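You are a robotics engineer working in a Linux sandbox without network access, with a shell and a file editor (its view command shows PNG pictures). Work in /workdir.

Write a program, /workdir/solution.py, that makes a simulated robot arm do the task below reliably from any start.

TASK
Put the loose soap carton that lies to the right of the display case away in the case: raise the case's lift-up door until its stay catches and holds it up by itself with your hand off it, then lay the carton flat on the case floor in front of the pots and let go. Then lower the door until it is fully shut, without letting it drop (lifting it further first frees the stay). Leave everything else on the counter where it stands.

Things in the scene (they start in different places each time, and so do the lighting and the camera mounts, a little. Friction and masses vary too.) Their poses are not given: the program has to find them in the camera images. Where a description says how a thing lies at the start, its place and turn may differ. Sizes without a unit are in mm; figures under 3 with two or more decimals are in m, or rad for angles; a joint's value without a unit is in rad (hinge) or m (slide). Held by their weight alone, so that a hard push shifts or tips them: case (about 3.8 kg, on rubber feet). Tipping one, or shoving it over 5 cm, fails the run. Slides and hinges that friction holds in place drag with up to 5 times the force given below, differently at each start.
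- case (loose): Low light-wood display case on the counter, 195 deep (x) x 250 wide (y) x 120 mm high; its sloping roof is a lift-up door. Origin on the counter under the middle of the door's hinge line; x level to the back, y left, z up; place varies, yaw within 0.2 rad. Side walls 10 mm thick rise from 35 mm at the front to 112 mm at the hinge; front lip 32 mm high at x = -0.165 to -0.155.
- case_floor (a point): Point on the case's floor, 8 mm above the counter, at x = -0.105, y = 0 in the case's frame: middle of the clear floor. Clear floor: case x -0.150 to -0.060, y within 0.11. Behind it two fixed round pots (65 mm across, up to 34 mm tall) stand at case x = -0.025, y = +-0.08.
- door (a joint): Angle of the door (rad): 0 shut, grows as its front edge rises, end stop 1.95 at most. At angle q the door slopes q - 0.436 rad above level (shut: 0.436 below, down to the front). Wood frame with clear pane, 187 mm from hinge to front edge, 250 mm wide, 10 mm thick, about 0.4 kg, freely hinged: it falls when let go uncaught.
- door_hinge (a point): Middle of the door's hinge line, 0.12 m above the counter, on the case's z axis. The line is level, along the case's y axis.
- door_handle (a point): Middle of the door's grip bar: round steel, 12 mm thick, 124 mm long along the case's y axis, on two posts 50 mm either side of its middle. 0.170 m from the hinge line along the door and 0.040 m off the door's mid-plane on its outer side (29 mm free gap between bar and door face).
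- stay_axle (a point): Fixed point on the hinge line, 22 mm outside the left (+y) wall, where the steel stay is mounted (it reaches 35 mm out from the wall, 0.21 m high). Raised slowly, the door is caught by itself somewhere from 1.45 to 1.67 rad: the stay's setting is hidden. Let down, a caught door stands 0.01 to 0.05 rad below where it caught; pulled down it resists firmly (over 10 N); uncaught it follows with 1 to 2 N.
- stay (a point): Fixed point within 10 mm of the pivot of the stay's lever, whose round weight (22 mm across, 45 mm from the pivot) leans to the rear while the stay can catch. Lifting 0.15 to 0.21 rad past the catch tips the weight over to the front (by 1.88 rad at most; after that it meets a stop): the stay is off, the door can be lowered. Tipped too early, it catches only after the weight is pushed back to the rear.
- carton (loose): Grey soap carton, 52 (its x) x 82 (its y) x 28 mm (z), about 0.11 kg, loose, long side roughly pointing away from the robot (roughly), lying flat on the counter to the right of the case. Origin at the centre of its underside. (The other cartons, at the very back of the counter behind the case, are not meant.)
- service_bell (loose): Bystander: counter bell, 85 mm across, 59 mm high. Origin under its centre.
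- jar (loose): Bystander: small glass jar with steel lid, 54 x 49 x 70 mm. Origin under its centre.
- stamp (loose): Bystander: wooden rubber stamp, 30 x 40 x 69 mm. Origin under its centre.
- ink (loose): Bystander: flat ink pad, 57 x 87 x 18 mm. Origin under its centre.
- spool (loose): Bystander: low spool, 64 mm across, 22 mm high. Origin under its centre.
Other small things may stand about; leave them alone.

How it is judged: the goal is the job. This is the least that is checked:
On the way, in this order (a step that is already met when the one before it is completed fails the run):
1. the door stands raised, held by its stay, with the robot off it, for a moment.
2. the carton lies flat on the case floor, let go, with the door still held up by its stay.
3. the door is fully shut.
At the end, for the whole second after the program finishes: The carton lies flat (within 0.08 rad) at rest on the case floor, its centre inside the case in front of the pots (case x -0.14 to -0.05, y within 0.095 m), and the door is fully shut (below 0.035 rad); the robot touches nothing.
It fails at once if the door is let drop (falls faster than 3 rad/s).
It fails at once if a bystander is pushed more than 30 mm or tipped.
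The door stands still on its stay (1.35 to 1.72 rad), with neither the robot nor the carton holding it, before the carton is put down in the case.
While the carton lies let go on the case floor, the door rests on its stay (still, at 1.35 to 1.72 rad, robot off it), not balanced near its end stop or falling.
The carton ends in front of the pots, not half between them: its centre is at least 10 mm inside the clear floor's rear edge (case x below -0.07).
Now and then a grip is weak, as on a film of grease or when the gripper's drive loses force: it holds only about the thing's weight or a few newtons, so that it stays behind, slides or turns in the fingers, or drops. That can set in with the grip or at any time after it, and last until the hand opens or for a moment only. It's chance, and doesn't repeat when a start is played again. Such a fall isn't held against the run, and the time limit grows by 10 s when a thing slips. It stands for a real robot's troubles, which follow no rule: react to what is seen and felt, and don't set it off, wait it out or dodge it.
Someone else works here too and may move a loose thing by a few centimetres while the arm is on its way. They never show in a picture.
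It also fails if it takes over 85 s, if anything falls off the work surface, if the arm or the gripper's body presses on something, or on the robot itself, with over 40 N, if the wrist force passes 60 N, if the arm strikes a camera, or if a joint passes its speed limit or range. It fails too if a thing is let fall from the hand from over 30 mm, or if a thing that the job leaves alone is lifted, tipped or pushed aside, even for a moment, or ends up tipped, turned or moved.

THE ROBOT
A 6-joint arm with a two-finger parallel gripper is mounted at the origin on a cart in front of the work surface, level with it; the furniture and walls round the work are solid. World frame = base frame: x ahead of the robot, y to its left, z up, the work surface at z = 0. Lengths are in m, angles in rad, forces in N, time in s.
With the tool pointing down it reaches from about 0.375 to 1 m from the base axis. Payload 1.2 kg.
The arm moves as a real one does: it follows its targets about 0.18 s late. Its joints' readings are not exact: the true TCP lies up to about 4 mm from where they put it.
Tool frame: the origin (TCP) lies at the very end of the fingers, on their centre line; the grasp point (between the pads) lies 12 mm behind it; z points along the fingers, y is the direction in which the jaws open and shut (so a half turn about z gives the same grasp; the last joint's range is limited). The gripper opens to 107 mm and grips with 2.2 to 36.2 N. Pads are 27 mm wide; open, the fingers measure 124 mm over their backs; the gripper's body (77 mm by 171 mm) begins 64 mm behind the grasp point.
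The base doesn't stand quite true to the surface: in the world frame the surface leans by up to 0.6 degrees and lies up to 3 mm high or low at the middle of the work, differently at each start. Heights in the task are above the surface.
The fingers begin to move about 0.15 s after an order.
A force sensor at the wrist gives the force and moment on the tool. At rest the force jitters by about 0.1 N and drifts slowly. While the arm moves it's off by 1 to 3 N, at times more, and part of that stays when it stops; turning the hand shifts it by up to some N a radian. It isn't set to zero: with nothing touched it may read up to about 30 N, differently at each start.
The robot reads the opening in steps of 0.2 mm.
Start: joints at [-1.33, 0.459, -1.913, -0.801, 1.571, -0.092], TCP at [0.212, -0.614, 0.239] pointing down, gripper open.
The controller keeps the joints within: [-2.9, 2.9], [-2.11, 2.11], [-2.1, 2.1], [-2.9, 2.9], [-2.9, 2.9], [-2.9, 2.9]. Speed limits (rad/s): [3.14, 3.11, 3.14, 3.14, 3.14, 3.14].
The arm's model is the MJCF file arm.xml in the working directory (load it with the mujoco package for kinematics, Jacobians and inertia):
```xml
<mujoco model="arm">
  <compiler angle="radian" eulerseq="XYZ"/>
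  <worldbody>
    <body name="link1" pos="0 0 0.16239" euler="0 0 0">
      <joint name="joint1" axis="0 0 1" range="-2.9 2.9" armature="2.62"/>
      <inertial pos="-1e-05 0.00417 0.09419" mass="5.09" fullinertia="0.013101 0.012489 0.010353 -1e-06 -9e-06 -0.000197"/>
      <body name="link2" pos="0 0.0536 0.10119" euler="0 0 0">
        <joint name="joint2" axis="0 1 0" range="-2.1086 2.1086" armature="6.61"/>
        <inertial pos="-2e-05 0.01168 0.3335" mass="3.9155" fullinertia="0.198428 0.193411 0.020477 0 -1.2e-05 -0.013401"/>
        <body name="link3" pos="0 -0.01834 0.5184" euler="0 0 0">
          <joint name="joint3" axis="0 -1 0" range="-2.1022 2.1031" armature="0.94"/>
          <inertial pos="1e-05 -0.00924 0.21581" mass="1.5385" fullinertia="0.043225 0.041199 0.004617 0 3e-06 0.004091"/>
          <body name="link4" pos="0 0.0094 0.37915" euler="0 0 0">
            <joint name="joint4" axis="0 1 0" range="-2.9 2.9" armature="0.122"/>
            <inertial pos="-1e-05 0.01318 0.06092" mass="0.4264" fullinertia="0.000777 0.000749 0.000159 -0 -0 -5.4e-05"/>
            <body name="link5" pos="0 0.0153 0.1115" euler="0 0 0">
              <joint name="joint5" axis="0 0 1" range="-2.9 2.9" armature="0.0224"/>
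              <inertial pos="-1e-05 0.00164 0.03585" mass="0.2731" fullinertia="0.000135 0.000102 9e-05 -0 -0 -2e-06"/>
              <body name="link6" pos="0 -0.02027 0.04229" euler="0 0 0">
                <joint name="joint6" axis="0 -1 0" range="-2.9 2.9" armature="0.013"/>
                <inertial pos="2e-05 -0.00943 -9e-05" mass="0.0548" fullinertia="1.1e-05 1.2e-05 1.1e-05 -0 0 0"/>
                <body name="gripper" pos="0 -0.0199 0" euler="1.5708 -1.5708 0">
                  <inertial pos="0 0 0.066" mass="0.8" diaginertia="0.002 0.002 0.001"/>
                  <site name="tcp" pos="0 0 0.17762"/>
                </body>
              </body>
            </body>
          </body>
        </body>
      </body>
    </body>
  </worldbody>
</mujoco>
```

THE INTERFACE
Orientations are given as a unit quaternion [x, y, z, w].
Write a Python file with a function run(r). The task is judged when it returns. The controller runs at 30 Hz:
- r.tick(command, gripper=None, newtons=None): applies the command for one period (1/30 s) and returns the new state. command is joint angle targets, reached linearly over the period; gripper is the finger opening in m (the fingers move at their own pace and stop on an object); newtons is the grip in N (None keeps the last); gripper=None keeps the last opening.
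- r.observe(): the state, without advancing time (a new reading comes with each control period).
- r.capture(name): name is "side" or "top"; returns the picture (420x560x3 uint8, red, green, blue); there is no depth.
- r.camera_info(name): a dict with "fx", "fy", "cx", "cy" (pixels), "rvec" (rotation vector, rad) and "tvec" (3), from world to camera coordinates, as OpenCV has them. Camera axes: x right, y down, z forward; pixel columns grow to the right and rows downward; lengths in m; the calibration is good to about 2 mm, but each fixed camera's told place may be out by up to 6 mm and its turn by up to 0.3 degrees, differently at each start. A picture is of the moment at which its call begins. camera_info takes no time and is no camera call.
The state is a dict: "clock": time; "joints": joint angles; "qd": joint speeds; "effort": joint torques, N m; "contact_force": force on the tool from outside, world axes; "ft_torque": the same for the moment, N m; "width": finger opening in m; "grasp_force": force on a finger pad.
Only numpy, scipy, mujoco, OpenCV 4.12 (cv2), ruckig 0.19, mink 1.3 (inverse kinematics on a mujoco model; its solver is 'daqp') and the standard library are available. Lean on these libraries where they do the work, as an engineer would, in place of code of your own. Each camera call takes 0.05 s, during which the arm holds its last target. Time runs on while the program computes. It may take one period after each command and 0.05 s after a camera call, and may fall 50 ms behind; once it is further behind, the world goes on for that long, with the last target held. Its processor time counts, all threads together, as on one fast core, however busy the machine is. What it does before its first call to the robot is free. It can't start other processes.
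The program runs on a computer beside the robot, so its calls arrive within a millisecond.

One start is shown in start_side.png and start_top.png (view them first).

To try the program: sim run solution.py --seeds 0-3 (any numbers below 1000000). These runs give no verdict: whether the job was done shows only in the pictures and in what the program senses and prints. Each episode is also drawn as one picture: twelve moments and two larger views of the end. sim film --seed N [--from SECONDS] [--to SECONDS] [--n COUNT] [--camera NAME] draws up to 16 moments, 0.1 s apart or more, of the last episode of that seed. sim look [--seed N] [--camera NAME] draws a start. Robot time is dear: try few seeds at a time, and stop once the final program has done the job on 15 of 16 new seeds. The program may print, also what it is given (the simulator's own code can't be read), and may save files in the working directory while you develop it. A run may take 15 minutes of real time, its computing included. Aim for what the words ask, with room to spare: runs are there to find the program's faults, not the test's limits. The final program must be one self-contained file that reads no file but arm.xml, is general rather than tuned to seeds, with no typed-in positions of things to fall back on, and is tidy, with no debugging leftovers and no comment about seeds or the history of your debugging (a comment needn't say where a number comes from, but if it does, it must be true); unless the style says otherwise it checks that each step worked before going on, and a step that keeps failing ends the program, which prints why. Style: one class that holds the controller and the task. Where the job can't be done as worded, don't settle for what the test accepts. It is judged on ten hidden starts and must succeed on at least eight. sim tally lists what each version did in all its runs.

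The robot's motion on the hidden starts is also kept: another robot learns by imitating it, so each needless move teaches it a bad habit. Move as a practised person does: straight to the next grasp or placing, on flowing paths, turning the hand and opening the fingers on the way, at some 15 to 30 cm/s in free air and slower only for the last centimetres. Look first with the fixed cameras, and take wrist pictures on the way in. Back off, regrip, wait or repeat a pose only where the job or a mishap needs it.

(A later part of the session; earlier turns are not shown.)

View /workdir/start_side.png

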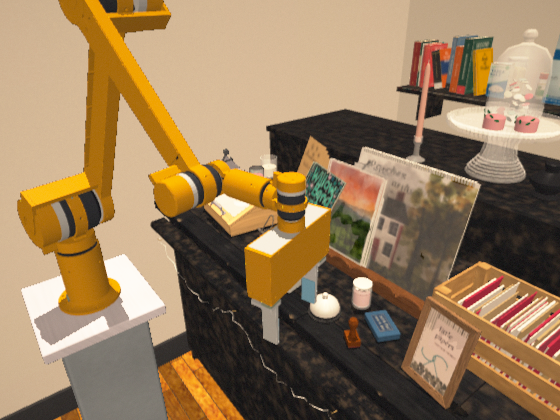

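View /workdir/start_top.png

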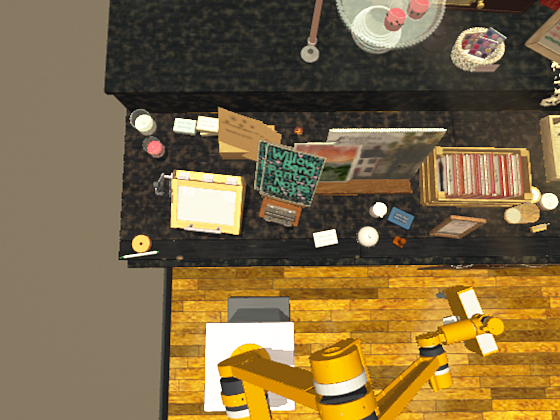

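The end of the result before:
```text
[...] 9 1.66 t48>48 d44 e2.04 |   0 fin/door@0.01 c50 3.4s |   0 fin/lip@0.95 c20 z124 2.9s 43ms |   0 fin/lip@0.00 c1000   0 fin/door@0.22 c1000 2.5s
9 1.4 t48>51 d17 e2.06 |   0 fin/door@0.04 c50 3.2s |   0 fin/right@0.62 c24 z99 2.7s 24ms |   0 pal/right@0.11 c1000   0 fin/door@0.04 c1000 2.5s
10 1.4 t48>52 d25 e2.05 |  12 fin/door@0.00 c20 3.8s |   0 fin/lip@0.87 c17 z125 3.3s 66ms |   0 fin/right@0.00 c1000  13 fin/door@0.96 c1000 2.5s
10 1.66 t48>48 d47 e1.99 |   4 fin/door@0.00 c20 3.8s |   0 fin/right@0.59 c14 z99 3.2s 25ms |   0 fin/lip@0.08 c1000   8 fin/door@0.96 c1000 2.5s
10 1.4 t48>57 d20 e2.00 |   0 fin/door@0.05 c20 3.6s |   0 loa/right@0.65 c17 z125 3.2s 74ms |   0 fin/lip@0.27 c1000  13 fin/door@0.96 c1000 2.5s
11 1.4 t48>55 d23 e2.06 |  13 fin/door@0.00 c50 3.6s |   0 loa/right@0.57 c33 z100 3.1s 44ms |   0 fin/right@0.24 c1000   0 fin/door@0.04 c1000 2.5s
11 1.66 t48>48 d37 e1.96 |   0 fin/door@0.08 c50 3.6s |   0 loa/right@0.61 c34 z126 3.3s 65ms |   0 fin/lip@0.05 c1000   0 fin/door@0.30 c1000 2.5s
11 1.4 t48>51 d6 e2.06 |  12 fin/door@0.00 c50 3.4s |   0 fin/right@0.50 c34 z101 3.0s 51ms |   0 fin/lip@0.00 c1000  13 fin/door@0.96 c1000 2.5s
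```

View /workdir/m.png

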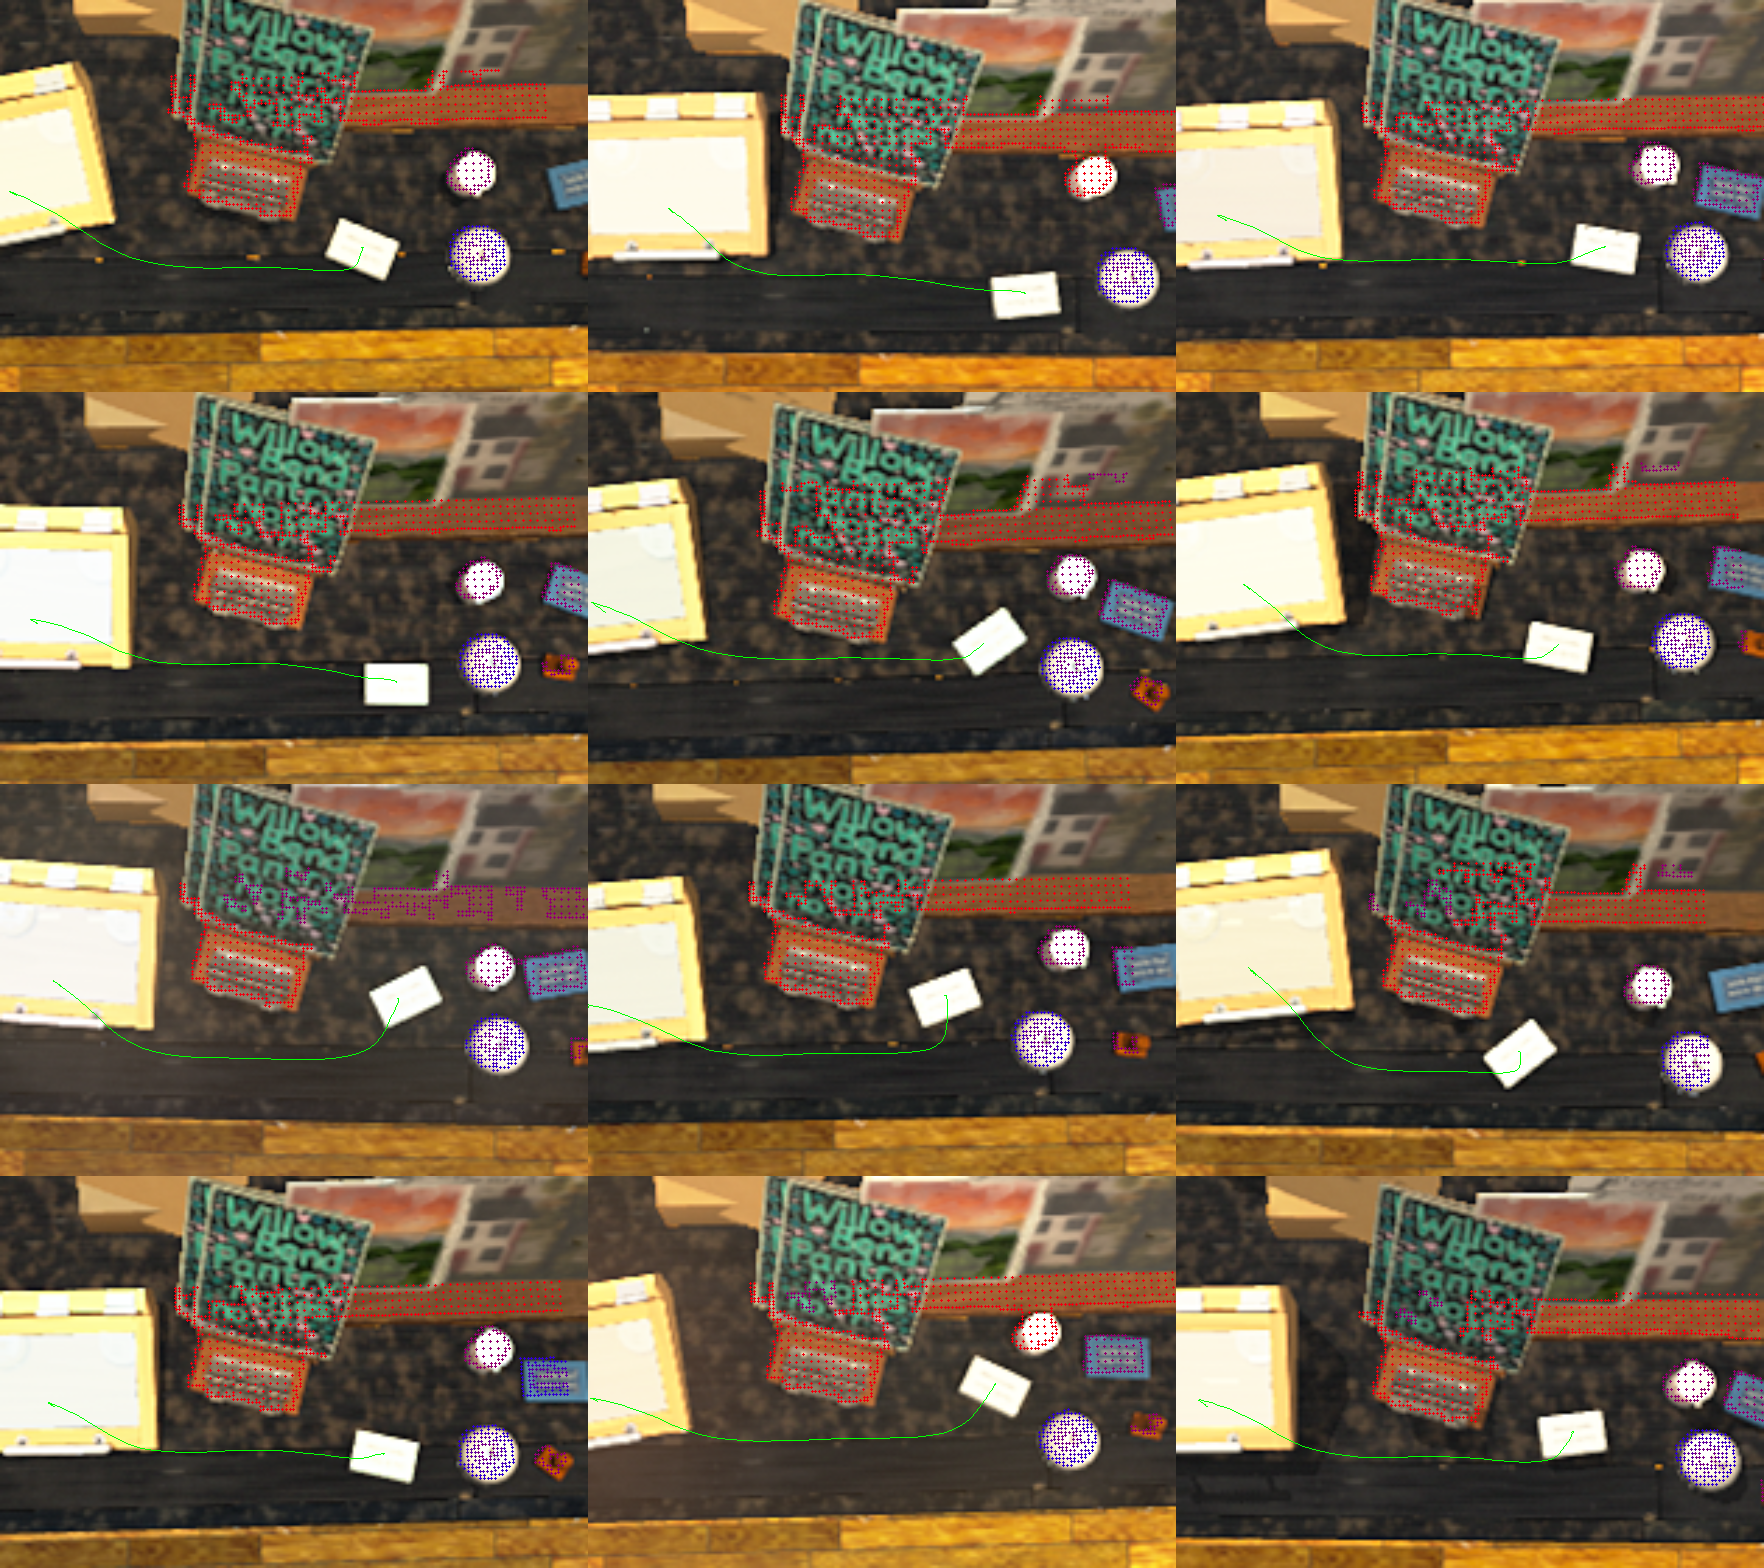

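```bash
cd /workdir; export OMP_NUM_THREADS=1 OPENBLAS_NUM_THREADS=1; cat > dev/b.py <<'E'
from off import *
import cProfile,pstats
print(mujoco.__version__)
T=make(1);T.rest_angle=1.4;g=T.plan_grasp();T.q=T.ik(g.point,T.hand(g.heading,g.tilt));g.place=T.plan_place(g)
P=T.timed_path(T.way_to_case(g),.025,True)
for fl in (0,1):
  if fl: T.model.opt.disableflags|=mujoco.mjtDisableBit.mjDSBL_NATIVECCD
  for a,b in (('load','right wall'),('fingers','lip'),('motor','door')):
    o=[]
    for q in P[45:]: T.fk(q);o.append(round(T.gap([a],[b])*1e3))
    print(a,b,o)
cProfile.run('make(2)','/tmp/p');pstats.Stats('/tmp/p').sort_stats('tottime').print_stats(8)
E
python dev/b.py
```

```text
3.10.0
load right wall [33, 33, 33, 33, 32, 32, 31, 0, 0, 27, 25, 25, 27, 30, 34, 38, 43, 47, 50, 50, 50, 50, 50, 50, 50, 50, 50, 50, 50, 50, 50, 50, 50, 50, 50, 50, 50, 50, 50, 50, 50]
fingers lip [50, 50, 50, 50, 50, 50, 50, 50, 50, 47, 46, 46, 0, 47, 48, 50, 50, 50, 50, 50, 50, 50, 50, 50, 49, 46, 42, 39, 36, 34, 31, 29, 28, 26, 25, 23, 22, 21, 20, 20, 19]
motor door [50, 50, 50, 50, 50, 50, 50, 50, 50, 50, 50, 50, 50, 50, 50, 50, 50, 50, 50, 50, 50, 50, 50, 50, 50, 47, 44, 41, 39, 37, 36, 34, 33, 32, 31, 31, 30, 30, 29, 29, 29]
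load right wall [-288, -287, -284, -279, -272, 32, 31, 30, 29, 27, 25, 25, 27, 48, 50, 50, 50, 50, 50, 50, 50, 50, 50, 50, 50, 50, 50, 50, 50, 50, 50, 50, 50, 50, 50, 50, 50, 50, 50, 50, 50]
fingers lip [50, 50, 50, 50, 50, 50, 50, 50, 50, 50, 45, 46, 46, 46, 47, 47, 50, 50, 50, 50, 50, 50, 50, 50, 49, 46, 42, 39, 36, 34, 31, 29, 28, 26, 25, 23, 22, 21, 20, 20, 19]
motor door [50, 50, 50, 50, 50, 50, 50, 50, 50, 50, 50, 50, 50, 50, 50, 50, 50, 50, 50, 50, 50, 50, 50, 50, 50, 47, 44, 41, 39, 37, 35, 34, 33, 32, 31, 30, 30, 29, 29, 28, 28]
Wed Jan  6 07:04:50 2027    /tmp/p

         14932 function calls (14909 primitive calls) in 0.376 seconds

   Ordered by: internal time
   List reduced from 301 to 8 due to restriction <8>

   ncalls  tottime  percall  cumtime  percall filename:lineno(function)
       23    0.272    0.012    0.272    0.012 {filter2D}
        2    0.016    0.008    0.316    0.158 /workdir/solution.py:374(match_outline)
       12    0.011    0.001    0.011    0.001 /workdir/solution.py:317(unproject)
      489    0.010    0.000    0.010    0.000 {method 'reduce' of 'numpy.ufunc' objects}
      168    0.004    0.000    0.004    0.000 /workdir/solution.py:312(project)
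        2    0.002    0.001    0.002    0.001 /workdir/solution.py:87(cylinder)
```

```bash
cd /workdir; cat > /tmp/e.py <<'E'
from ed import *
s=open('solution.py').read()
a=s.index('        case = spec.worldbody.add_body(name="case"');b=s.index('        self.model = spec.compile()')
open('solution.py','w').write(s[:a]+s[b:])
sub('''        def box(body, name, centre, half, pitch=0.0):
            body.add_geom(name=name, type=mujoco.mjtGeom.mjGEOM_BOX, pos=centre, size=half,
                          quat=(np.cos(pitch / 2), 0, np.sin(pitch / 2), 0))
''','''        def box(body, name, centre, half):
            body.add_geom(name=name, type=mujoco.mjtGeom.mjGEOM_BOX, pos=centre, size=half)
''')
sub("of the arm, the case and a held carton","of the arm and of a held carton")
sub('CASE_PARTS = ("lip", "left wall", "right wall", "left pot", "right pot")\n','')
sub('''ARM_PARTS = ("forearm", "motor", "wrist", "flange", "palm", "lug", "fingers")''','''WRIST = ("forearm", "motor", "wrist")
HAND = ("palm", "lug", "fingers")''')
sub('ARM_PARTS + ("upper arm", "elbow")','("upper arm", "elbow", "flange") + WRIST + HAND')
sub('''        """Put the open case, the fingers and the carton in them into the model."""
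        x, y, yaw = self.case
        self.data.mocap_pos[:] = (x, y, 0), (x, y, HINGE_HEIGHT)
        turns = Rotation.from_euler("ZY", [(yaw, 0), (yaw, self.rest_angle - DOOR_SLOPE)])
        self.data.mocap_quat[:] = np.roll(turns.as_quat(), 1, axis=1)
''','''        """Give the model's fingers this grasp's opening and put the carton between them."""
''')
s=open('solution.py').read().replace('pose_scene','shape_hand');open('solution.py','w').write(s)
method('clutter_gap','''
    def case_outline(self):
        """Points along the open case's edges: its lip, its walls and pots, and its raised door."""
        def lines(*chains):
            pairs = [(np.array(a), np.array(b)) for chain in chains for a, b in zip(chain, chain[1:])]
            points = [np.linspace(a, b, int(np.linalg.norm(b - a) / .003) + 2) for a, b in pairs]
            return self.to_world(self.case, np.vstack(points))
        ring = [(-.025 + .0325 * np.cos(a), .0325 * np.sin(a), .042) for a in np.linspace(np.pi / 2, 1.5 * np.pi, 9)]
        frame = ((.04, -.125), (.187, -.125), (.187, .125), (.04, .125))
        return SimpleNamespace(
            lip=lines(*[[(x, -.125, .032), (x, .125, .032)] for x in (LIP_X, LIP_X - .01)]),
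            walls=lines(*[[(-.165, y, .035), (0, y, .112)] for y in (-.125, -.115, .115)],
                        *[list(ring + y * Y) for y in (-.08, .08)]),
            door=lines(*[[self.door_point(along, off, y, self.rest_angle) for along, y in frame] for off in (-.005, .005)],
                       *[[self.door_point(along, -.005, y, self.rest_angle) for y in (-.125, .125)] for along in (.08, .13)]))
''')
method('gap','''
    def gap(self, parts, points):
        """Least signed distance (at most 5 cm) from points to the shapes, at the joints last given to fk."""
        least = .05
        for i in (self.geom[part] for part in parts):
            local = (points - self.data.geom_xpos[i]) @ self.data.geom_xmat[i].reshape(3, 3)
            size = self.model.geom_size[i]
            if self.model.geom_type[i] == mujoco.mjtGeom.mjGEOM_BOX:
                beyond = abs(local.T) - size[:, None]
            else:
                beyond = np.array([np.hypot(local[:, 0], local[:, 1]) - size[0], abs(local[:, 2]) - size[1]])
            distance = np.sqrt((np.maximum(beyond, 0) ** 2).sum(0)) + np.minimum(beyond.max(0), 0)
            least = distance.min(initial=least)
        return least
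''')
sub('''        options = []
''','''        options, case = [], self.case_outline()
        obstacles = np.vstack([self.clutter, case.lip, case.walls])
''')
sub('min(self.clutter_gap(("fingers", "palm", "lug")), self.gap(ARM_PARTS, CASE_PARTS + ("door",)))','min(self.gap(HAND, obstacles), self.gap(WRIST, case.door))')
sub('''        scale = np.array([.01, .04, .2, .1])''','''        case, scale = self.case_outline(), np.array([.01, .04, .2, .1])''')
sub('self.gap(("forearm", "motor", "wrist"), ("door",))','self.gap(WRIST, case.door)')
sub('self.gap(("palm", "fingers"), ("lip",))','self.gap(("palm", "fingers"), case.lip)')
sub('self.gap(("palm", "fingers"), CASE_PARTS[1:])','self.gap(("palm", "fingers"), case.walls)')
sub('''                gap = min(gap, self.clutter_gap(("load", "fingers", "palm")), self.gap(("motor", "wrist"), ("door",)),
                          self.gap(("load", "fingers", "palm"), ("lip", "right wall")))
''','''                gap = min(gap, self.gap(("load", "fingers", "palm"), obstacles), self.gap(("motor", "lug"), case.door))
''')
sub('''        best = (-np.inf, None)
        for room''','''        best, case = (-np.inf, None), self.case_outline()
        obstacles = np.vstack([self.clutter[(y > here[1] - .12) & (x < max(here[0], touch[0]) + .06)], case.lip, case.walls])
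        for room''')
sub('''cv2.filter2D(score, -1, inside / inside.sum() - rim / rim.sum()) - 9 * barred''','''fftconvolve(score, np.flip(inside / inside.sum() - rim / rim.sum()), "same") - 9 * barred''')
sub("from scipy.spatial","from scipy.signal import fftconvolve\nfrom scipy.spatial")
E
PYTHONPATH=dev python /tmp/e.py
cat > dev/paths.py <<'E'
from off import *
ARM=WRIST+HAND+('flange',)
def scan(T,P,parts,others,clut=()):
    g=[];c=[];o=vars(T.case_outline())
    for q in P:
        T.fk(q);g.append(min((T.gap([a],o[b]),a,b) for a in parts for b in others));c.append(T.gap(clut,T.clutter))
    i=min(range(len(g)),key=lambda i:g[i][0]);return '%3.0f %s/%s@%.2f c%.0f'%(g[i][0]*1e3,g[i][1][:3],g[i][2][:4],i/len(g),min(c)*1e3)
ALL=('lip','walls','door')
for k in range(12):
  T,t0=tm(make,k);seen=T.case.copy();print('survey',t0)
  for rest,case in ((1.40,seen),(1.66,seen),(1.40,np.array([[.62,.125,-.2],[.62,.225,-.2],[.675,.225,-.2],[.62,.125,.2],[.675,.125,-.2],[.62,.125,0]])[k%6])):
    T.case=case;T.rest_angle=rest;T.q=T.bar_joints(rest);T.step*=0
    try:
        g=T.plan_grasp();T.shape_hand(g);P=T.timed_path(T.way_to_carton(g),.025);T.model.geom_size[T.geom['fingers'],1]=.024
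        a=scan(T,P[:],ARM,ALL,HAND)+' %.1fs'%(len(P)/30);T.q=P[-1];g.place,t1=tm(T.plan_place,g);p=g.place
        cs,t=tm(T.way_to_case,g);P=T.timed_path(cs,.025,True);zmax=max(T.fk(q)[0][2] for q in P)
        b=scan(T,P,ARM+('load',),ALL,('palm','fingers','load'))+' z%.0f %.1fs %d+%dms'%(zmax*1e3,len(P)/30,t1,t)
        T.q=T.ik(T.pivot_point(g,p,0),T.hand(T.case[2]+p.turn,p.tilt));T.fk(T.q);dd=T.gap(WRIST,T.case_outline().door);e=-T.q[2]
        P=T.timed_path(T.way_to_raised_bar(),.04);T.model.geom_size[T.geom['fingers'],1]=(g.width+.016)/2+.009
        c=scan(T,P[:len(P)//2],ARM,ALL);T.model.geom_size[T.geom['fingers'],1]=.025
        c+=' '+scan(T,P[len(P)//2:],ARM,('door',))+' %.1fs'%(len(P)/30)
        print(k,rest,'t%.0f>%.0f d%.0f e%.2f x%.0f y%.0f h%.0f'%(np.degrees(g.tilt),np.degrees(p.tilt),dd*1e3,e,*p.centre[:2]*1e3,np.degrees(p.turn)),'|',a,'|',b,'|',c)
    except Failure as e: print(k,rest,case,e)
E
export OMP_NUM_THREADS=1 OPENBLAS_NUM_THREADS=1; python dev/paths.py
```

```text
survey 184
0 1.4 t48>50 d25 e1.98 x-115 y-10 h1 |  10 fin/door@0.11 c34 3.4s |  14 loa/lip@0.99 c19 z98 3.0s 77+34ms |   4 fin/door@0.86 c50  13 fin/door@0.97 c50 2.5s
0 1.66 t48>48 d50 e1.95 x-115 y0 h0 |   4 fin/door@0.11 c34 3.5s |  14 loa/lip@0.99 c18 z99 3.1s 72+35ms |  11 fin/door@0.89 c50   8 fin/door@0.97 c50 2.5s
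0 1.4 [ 0.62   0.125 -0.2  ] the arm has no room to lay the carton under the raised door
survey 104
1 1.4 t48>51 d25 e2.05 x-115 y-12 h1 |  10 fin/door@0.10 c50 3.5s |  13 loa/lip@0.99 c21 z98 2.9s 39+38ms |   4 fin/door@0.86 c50  13 fin/door@0.97 c50 2.5s
1 1.66 t48>48 d50 e2.00 x-115 y0 h0 |   4 fin/door@0.11 c50 3.6s |  14 loa/lip@0.99 c21 z99 2.9s 66+42ms |  11 fin/door@0.89 c50   8 fin/door@0.97 c50 2.5s
1 1.4 [ 0.62   0.225 -0.2  ] the arm has no room to lay the carton under the raised door
survey 318
2 1.4 t48>52 d13 e2.06 x-114 y24 h-1 |  10 fin/door@0.10 c46 3.5s |  13 loa/lip@0.99 c16 z98 3.0s 112+40ms |   4 fin/door@0.86 c50  13 fin/door@0.97 c50 2.5s
2 1.66 t48>48 d46 e2.05 x-113 y-0 h-0 |   4 fin/door@0.11 c46 3.6s |  16 loa/lip@0.99 c16 z99 2.9s 119+34ms |  10 fin/door@0.89 c50   8 fin/door@0.97 c50 2.5s
2 1.4 [ 0.675  0.225 -0.2  ] the arm has no room to lay the carton under the raised door
survey 338
3 1.4 t48>54 d15 e2.06 x-115 y0 h0 |  10 fin/door@0.10 c50 3.6s |  12 loa/wall@0.65 c23 z97 2.9s 89+35ms |   5 fin/door@0.86 c50  13 fin/door@0.97 c50 2.5s
3 1.66 t48>48 d33 e1.99 x-115 y0 h0 |   4 fin/door@0.11 c50 3.6s |  12 loa/wall@0.65 c23 z98 2.9s 70+37ms |  11 fin/door@0.89 c50   8 fin/door@0.97 c50 2.5s
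3 1.4 t48>50 d19 e2.06 x-107 y-32 h10 |  10 fin/door@0.11 c50 3.3s |  15 fin/wall@0.99 c19 z99 2.7s 59+35ms |   3 fin/door@0.87 c50  13 fin/door@0.97 c50 2.5s
survey 165
4 1.4 t27>52 d20 e1.94 x-101 y-1 h-0 |  10 fin/door@0.10 c24 3.5s |   5 loa/lip@0.99 c17 z176 3.3s 41+111ms |  12 fin/lip@0.00 c50  13 fin/door@0.97 c50 2.5s
4 1.66 t27>52 d50 e1.94 x-101 y-0 h-0 |   4 fin/door@0.11 c24 3.6s |   6 loa/lip@0.99 c17 z177 3.3s 38+95ms |  12 fin/lip@0.00 c50   8 fin/door@0.97 c50 2.5s
4 1.4 [ 0.675  0.125 -0.2  ] the arm has no room to lay the carton under the raised door
survey 541
5 1.4 t48>49 d25 e2.00 x-115 y-3 h0 |  10 fin/door@0.11 c50 3.3s |  14 loa/lip@0.99 c23 z98 2.9s 78+39ms |   5 fin/door@0.86 c50  13 fin/door@0.97 c50 2.5s
5 1.66 t48>48 d50 e1.98 x-115 y0 h0 |   4 fin/door@0.12 c50 3.4s |  14 loa/lip@0.99 c23 z99 2.9s 65+42ms |  11 fin/door@0.89 c50   8 fin/door@0.97 c50 2.5s
5 1.4 t48>51 d6 e2.06 x-110 y16 h-4 |  10 fin/door@0.11 c50 3.3s |  10 mot/door@0.99 c21 z98 2.9s 36+29ms |   3 fin/door@0.86 c50  13 fin/door@0.97 c50 2.5s
survey 447
6 1.4 t27>53 d15 e2.03 x-102 y-2 h-0 |  10 fin/door@0.11 c22 3.4s |   5 loa/lip@0.99 c11 z127 3.1s 60+72ms |  11 fin/lip@0.00 c50  13 fin/door@0.97 c50 2.5s
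6 1.66 t27>52 d50 e2.02 x-101 y-0 h-0 |   4 fin/door@0.12 c22 3.5s |   6 loa/lip@0.99 c11 z127 3.1s 46+90ms |  12 fin/lip@0.00 c50   8 fin/door@0.97 c50 2.5s
6 1.4 [ 0.62   0.125 -0.2  ] the arm has no room to lay the carton under the raised door
survey 475
7 1.4 t41>51 d15 e2.05 x-115 y6 h-0 |  10 fin/door@0.10 c17 3.5s |  11 loa/lip@0.99 c14 z97 3.1s 49+37ms |   5 fin/door@0.86 c50  13 fin/door@0.97 c50 2.5s
7 1.66 t41>43 d25 e1.97 x-115 y-6 h0 |   4 fin/door@0.11 c17 3.5s |  14 loa/lip@0.99 c13 z99 3.1s 108+35ms |  11 fin/door@0.92 c50   8 fin/door@0.97 c50 2.5s
7 1.4 [ 0.62   0.225 -0.2  ] the arm has no room to lay the carton under the raised door
survey 546
8 1.4 t48>49 d25 e1.97 x-115 y-4 h0 |  10 fin/door@0.10 c48 3.6s |  14 loa/lip@0.99 c13 z97 2.8s 83+37ms |   5 fin/door@0.86 c50  13 fin/door@0.97 c50 2.5s
8 1.66 t48>48 d50 e1.96 x-115 y0 h0 |   4 fin/door@0.11 c46 3.6s |  14 loa/lip@0.99 c13 z97 2.8s 60+50ms |  11 fin/door@0.89 c50   8 fin/door@0.97 c50 2.5s
8 1.4 [ 0.675  0.225 -0.2  ] the arm has no room to lay the carton under the raised door
survey 586
9 1.4 t48>53 d16 e2.06 x-115 y38 h-0 |  10 fin/door@0.11 c50 3.3s |  13 loa/lip@0.99 c23 z97 2.9s 81+30ms |   5 fin/door@0.86 c50  13 fin/door@0.97 c50 2.5s
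9 1.66 t48>48 d44 e2.04 x-114 y-0 h-0 |   4 fin/door@0.12 c50 3.4s |  15 loa/lip@0.99 c23 z99 2.8s 129+31ms |  10 fin/door@0.89 c50   8 fin/door@0.97 c50 2.5s
9 1.4 t48>50 d19 e2.06 x-107 y-32 h10 |  10 fin/door@0.11 c50 3.2s |  15 fin/wall@0.99 c18 z99 2.7s 82+38ms |   3 fin/door@0.87 c50  13 fin/door@0.97 c50 2.5s
survey 600
10 1.4 t48>52 d25 e2.06 x-115 y-19 h1 |  10 fin/door@0.10 c20 3.8s |  13 loa/lip@0.99 c14 z98 3.2s 44+38ms |   4 fin/door@0.86 c50  13 fin/door@0.97 c50 2.5s
10 1.66 t48>48 d47 e1.99 x-115 y0 h0 |   4 fin/door@0.11 c20 3.8s |  14 loa/lip@0.99 c14 z99 3.2s 90+39ms |  11 fin/door@0.89 c50   8 fin/door@0.97 c50 2.5s
10 1.4 [ 0.675  0.125 -0.2  ] the arm has no room to lay the carton under the raised door
survey 227
11 1.4 t48>55 d23 e2.06 x-113 y-19 h0 |  10 fin/door@0.10 c50 3.6s |  14 loa/lip@0.99 c32 z100 3.1s 69+42ms |   4 fin/door@0.86 c50  13 fin/door@0.97 c50 2.5s
11 1.66 t48>48 d36 e1.96 x-115 y0 h0 |   4 fin/door@0.11 c50 3.6s |  14 loa/wall@0.67 c19 z98 3.1s 55+28ms |  11 fin/door@0.89 c50   8 fin/door@0.97 c50 2.5s
11 1.4 t48>51 d6 e2.06 x-110 y16 h-4 |  10 fin/door@0.11 c50 3.4s |  10 mot/door@0.99 c21 z98 2.9s 36+28ms |   3 fin/door@0.86 c50  13 fin/door@0.97 c50 2.5s
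```

```bash
cd /workdir; cat > /tmp/e.py <<'E'
from ed import *
method('plan_place','''
    def plan_place(self, grasp):
        """Choose the spot, turn and lean that leave the arm room under the door, with little to roll flat."""
        self.shape_hand(grasp)
        case, pots = self.case_outline(), np.array([(POT_X, y, 0) for y in POT_YS])
        half = np.array([grasp.length, grasp.width]) / 2
        best = (np.inf, 0.0, None)

        def joints(place, rock):
            return self.ik(self.pivot_point(grasp, place, rock), self.hand(self.case[2] + place.turn, place.tilt))

        for turn, tilt in itertools.product((0, .15, -.15, .3), np.arange(max(grasp.tilt, .7), 1.1, .04)):
            rock, depth = tilt - grasp.tilt, half @ (np.cos(turn), abs(np.sin(turn)))
            if rock + abs(turn) / 3 > best[0]:
                continue
            place = SimpleNamespace(centre=np.array([LIP_X + .012 + depth, 0, 0]), turn=turn, tilt=tilt)
            for _ in range(2):
                self.fk(joints(place, rock))
                short = .009 - self.gap(("load",), case.lip)
                self.fk(joints(place, 0))
                place.centre[0] += 1.3 * max(short, .008 - self.gap(("fingers",), case.lip), 0)
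            for y in (0, -.02, .02, -.04, .04):
                place = SimpleNamespace(centre=place.centre * X + y * Y, turn=turn, tilt=tilt)
                beyond = abs(self.to_local((*place.centre[:2], turn), pots)[:, :2]) - half
                if (np.linalg.norm(np.maximum(beyond, 0), axis=1).min() < POT_RADIUS + .007 or place.centre[0] > -.085
                        or -joints(place, rock)[2] > ELBOW_LIMIT):
                    continue
                self.fk(joints(place, 0))
                room = self.gap(WRIST, case.door)
                cost = rock + abs(turn) / 3 + abs(y) + 40 * max(.025 - room, 0)
                if cost < best[0] and self.gap(("palm", "fingers"), case.walls) > .009:
                    best = (cost, room, place)
        if best[1] < .002:
            raise Failure("the arm has no room to lay the carton under the raised door")
        return best[2]
''')
sub("LIP_X = -0.155\n","LIP_X = -0.155\nPOT_X, POT_YS, POT_RADIUS = -0.025, (-0.08, 0.08), 0.0325\n")
sub("ring = [(-.025 + .0325 * np.cos(a), .0325 * np.sin(a), .042) for a in np.linspace(np.pi / 2, 1.5 * np.pi, 9)]","ring = [(POT_X - POT_RADIUS * np.sin(a), POT_RADIUS * np.cos(a), .042) for a in np.linspace(0, np.pi, 9)]")
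sub("for y in (-.08, .08)]","for y in POT_YS]")
sub('''            for y, z in ((max(first - .06, here[1] + .01), height - .025), (last + .05, height)):
''','''            for y, z, turned in ((max(first - .06, here[1] + .01), height - .025, .45), (last + .05, height, .85)):
''')
sub("grasp.heading + share * (heading","grasp.heading + turned * (heading")
sub("self.tick(q, width if i >= len(joints) // 2 else None)","self.tick(q, width if i >= len(joints) // 2 or np.linalg.norm(point - points[0]) > .13 else None)")
sub("[self.bar_joints(self.rest_angle, .06), self.lean(clear","[self.bar_joints(self.rest_angle, .09), self.lean(clear")
sub("+ (-.09, 0, .05))","+ (-.1, 0, .06))")
sub("edge + (-.085, 0, .01)","edge + (-.095, 0, .02)")
sub("for back in (.075, .03, 0)","for back in (.085, .035, 0)")
E
PYTHONPATH=dev python /tmp/e.py
sed -i 's/c=scan(T,P\[:len(P)\/\/2\]/c=scan(T,P[:25]/; s/scan(T,P\[len(P)\/\/2:\]/scan(T,P[25:]/' dev/paths.py
export OMP_NUM_THREADS=1 OPENBLAS_NUM_THREADS=1; python dev/paths.py | grep -v survey
```

```text
0 1.4 t48>48 d26 e1.98 x-117 y-40 h0 |  12 fin/door@0.00 c34 3.5s |  12 loa/lip@0.99 c24 z99 2.9s 5+34ms |  11 fin/lip@0.00 c50  13 fin/door@0.98 c50 2.6s
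0 1.66 t48>48 d50 e1.96 x-117 y0 h0 |   7 fin/door@0.11 c34 3.6s |  12 loa/lip@0.99 c24 z98 3.1s 5+33ms |  11 fin/lip@0.00 c50   8 fin/door@0.98 c50 2.5s
0 1.4 t48>62 d23 e2.03 x-109 y40 h0 |  12 fin/door@0.00 c34 3.5s |  12 fin/wall@0.84 c32 z101 3.0s 68+45ms |   7 fin/lip@0.00 c50  13 fin/door@0.98 c50 2.6s
1 1.4 t48>50 d27 e2.05 x-117 y-20 h0 |  12 fin/door@0.00 c50 3.6s |  11 loa/lip@0.99 c22 z98 2.9s 14+34ms |  10 fin/lip@0.00 c50  13 fin/door@0.98 c50 2.5s
1 1.66 t48>48 d50 e2.01 x-117 y0 h0 |   7 fin/door@0.11 c50 3.7s |  12 loa/lip@0.99 c22 z99 2.9s 6+39ms |  11 fin/lip@0.00 c50   8 fin/door@0.98 c50 2.5s
1 1.4 t48>62 d20 e2.02 x-109 y-40 h0 |  12 fin/door@0.08 c50 4.2s |  12 fin/wall@0.99 c24 z120 3.2s 90+61ms |   7 fin/lip@0.00 c50  13 fin/door@0.98 c50 2.6s
2 1.4 t48>53 d17 e2.06 x-117 y40 h0 |  12 fin/door@0.00 c46 3.6s |  11 loa/lip@0.99 c16 z97 3.1s 51+30ms |   9 fin/lip@0.00 c50  13 fin/door@0.98 c50 2.5s
2 1.66 t48>48 d50 e2.06 x-117 y0 h0 |   7 fin/door@0.11 c46 3.7s |  12 loa/lip@0.99 c16 z99 2.9s 4+29ms |  11 fin/lip@0.00 c50   8 fin/door@0.98 c50 2.5s
2 1.4 t48>62 d23 e1.90 x-109 y-40 h0 |  12 fin/door@0.08 c46 4.1s |  12 fin/wall@0.99 c15 z121 3.3s 95+83ms |   7 fin/lip@0.00 c50  13 fin/door@0.98 c50 2.6s
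3 1.4 t48>59 d25 e2.04 x-112 y40 h0 |  12 fin/door@0.00 c50 3.7s |  12 fin/wall@0.84 c23 z99 3.1s 65+44ms |   8 fin/lip@0.00 c50  13 fin/door@0.98 c50 2.5s
3 1.66 t48>48 d35 e1.99 x-117 y0 h0 |   7 fin/door@0.11 c50 3.7s |  12 loa/lip@0.99 c23 z98 2.9s 7+35ms |  11 fin/lip@0.00 c50   8 fin/door@0.98 c50 2.5s
3 1.4 t48>48 d18 e2.08 x-111 y20 h-9 |  12 fin/door@0.00 c50 3.4s |  12 loa/lip@0.99 c14 z95 2.8s 64+20ms |  10 fin/lip@0.00 c50  13 fin/door@0.98 c50 2.5s
4 1.4 t27>56 d28 e1.97 x-89 y-20 h0 |  12 fin/door@0.00 c24 3.6s |  15 loa/lip@0.99 c18 z175 3.3s 62+113ms |  15 pal/wall@0.00 c50  13 fin/door@0.98 c50 2.6s
4 1.66 t27>45 d25 e1.83 x-96 y0 h0 |   7 fin/door@0.11 c24 3.7s |  13 loa/lip@0.99 c17 z179 3.4s 16+145ms |  20 fin/lip@0.00 c50   8 fin/door@0.98 c50 2.5s
4 1.4 t27>63 d26 e1.97 x-88 y0 h0 |  12 fin/door@0.00 c24 3.6s |  13 loa/lip@0.99 c18 z173 3.3s 74+104ms |   9 pal/lip@0.00 c50  13 fin/door@0.98 c50 2.6s
5 1.4 t48>48 d26 e1.99 x-117 y-20 h0 |  12 fin/door@0.00 c50 3.4s |  12 loa/lip@0.99 c12 z95 2.8s 5+20ms |  11 fin/lip@0.00 c50  13 fin/door@0.98 c50 2.5s
5 1.66 t48>48 d50 e1.98 x-117 y0 h0 |   7 fin/door@0.12 c50 3.5s |  12 loa/lip@0.99 c12 z95 2.8s 5+19ms |  11 fin/lip@0.00 c50   8 fin/door@0.98 c50 2.5s
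5 1.4 t48>48 d8 e2.08 x-117 y0 h0 |  12 fin/door@0.00 c50 3.4s |  12 mot/door@0.99 c24 z99 2.8s 60+35ms |   8 mot/door@0.00 c50  13 fin/door@0.98 c50 2.5s
6 1.4 t27>58 d21 e2.03 x-89 y20 h0 |  12 fin/door@0.00 c22 3.6s |  14 loa/lip@0.99 c17 z174 3.3s 85+103ms |  14 pal/lip@0.00 c50  13 fin/door@0.98 c50 2.6s
6 1.66 t27>47 d27 e1.94 x-94 y0 h0 |   7 fin/door@0.11 c22 3.6s |  14 loa/lip@0.99 c17 z179 3.2s 31+102ms |  20 fin/lip@0.00 c50   8 fin/door@0.98 c50 2.6s
6 1.4 t27>61 d12 e2.04 x-89 y20 h0 |  12 fin/door@0.00 c22 3.7s |  13 loa/lip@0.99 c10 z125 3.2s 105+88ms |  11 mot/door@0.32 c50  13 fin/door@0.98 c50 2.6s
7 1.4 t41>55 d20 e2.05 x-113 y40 h0 |  12 fin/door@0.00 c17 3.6s |  12 loa/lip@0.99 c16 z96 3.2s 109+32ms |  10 fin/lip@0.00 c50  13 fin/door@0.98 c50 2.5s
7 1.66 t41>41 d27 e1.98 x-117 y-40 h0 |   7 fin/door@0.11 c17 3.6s |  12 loa/lip@0.99 c16 z100 2.9s 8+36ms |  15 fin/lip@0.00 c50   8 fin/door@0.98 c50 2.6s
7 1.4 t41>62 d19 e2.02 x-108 y-40 h0 |   7 fin/door@0.36 c17 4.0s |  12 fin/wall@0.99 c17 z120 3.2s 132+60ms |   8 fin/lip@0.00 c50  13 fin/door@0.98 c50 2.6s
8 1.4 t48>48 d26 e1.97 x-117 y-20 h0 |  12 fin/door@0.00 c48 3.7s |  12 loa/lip@0.99 c19 z98 2.8s 5+46ms |  11 fin/lip@0.00 c50  13 fin/door@0.98 c50 2.5s
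8 1.66 t48>48 d50 e1.96 x-117 y0 h0 |   7 fin/door@0.11 c47 3.7s |  12 loa/lip@0.99 c19 z98 2.8s 5+40ms |  11 fin/lip@0.00 c50   8 fin/door@0.98 c50 2.5s
8 1.4 t48>62 d23 e1.90 x-109 y-40 h0 |  12 fin/door@0.08 c27 4.2s |  12 fin/wall@0.99 c21 z120 3.1s 90+76ms |   7 fin/lip@0.00 c50  13 fin/door@0.98 c50 2.6s
9 1.4 t48>50 d14 e2.08 x-117 y0 h0 |  12 fin/door@0.00 c50 3.5s |  11 loa/lip@0.99 c12 z94 2.8s 68+16ms |  10 fin/lip@0.00 c50  13 fin/door@0.98 c50 2.5s
9 1.66 t48>48 d47 e2.05 x-117 y0 h0 |   7 fin/door@0.11 c50 3.5s |  12 loa/lip@0.99 c12 z95 2.8s 5+20ms |  11 fin/lip@0.00 c50   8 fin/door@0.98 c50 2.5s
9 1.4 t48>48 d18 e2.08 x-111 y20 h-9 |  12 fin/door@0.00 c50 3.3s |  12 loa/lip@0.99 c13 z95 2.7s 54+17ms |  10 fin/lip@0.00 c50  13 fin/door@0.98 c50 2.5s
10 1.4 t48>50 d27 e2.06 x-117 y-40 h0 |  12 fin/door@0.00 c20 3.9s |  11 loa/lip@0.99 c17 z98 3.1s 16+38ms |  10 fin/lip@0.00 c50  13 fin/door@0.98 c50 2.6s
10 1.66 t48>48 d49 e2.00 x-117 y0 h0 |   7 fin/door@0.10 c20 3.9s |  12 loa/lip@0.99 c17 z98 3.2s 5+36ms |  11 fin/lip@0.00 c50   8 fin/door@0.98 c50 2.5s
10 1.4 t48>59 d26 e1.99 x-112 y-20 h0 |  12 fin/door@0.00 c20 3.8s |  14 loa/lip@0.99 c12 z97 3.1s 59+48ms |   8 fin/lip@0.00 c50  13 fin/door@0.98 c50 2.6s
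11 1.4 t48>55 d26 e2.07 x-116 y-20 h0 |  12 fin/door@0.00 c50 3.7s |  11 loa/lip@0.99 c21 z96 3.1s 39+32ms |   8 fin/lip@0.00 c50  13 fin/door@0.98 c50 2.5s
11 1.66 t48>48 d38 e1.96 x-117 y0 h0 |   7 fin/door@0.11 c50 3.7s |  12 loa/lip@0.99 c21 z98 3.1s 5+32ms |  11 fin/lip@0.00 c50   8 fin/door@0.98 c50 2.5s
11 1.4 t48>48 d8 e2.08 x-117 y0 h0 |  12 fin/door@0.00 c50 3.5s |  12 mot/door@0.99 c21 z99 2.9s 57+29ms |   8 mot/door@0.00 c50  13 fin/door@0.98 c50 2.5s
```

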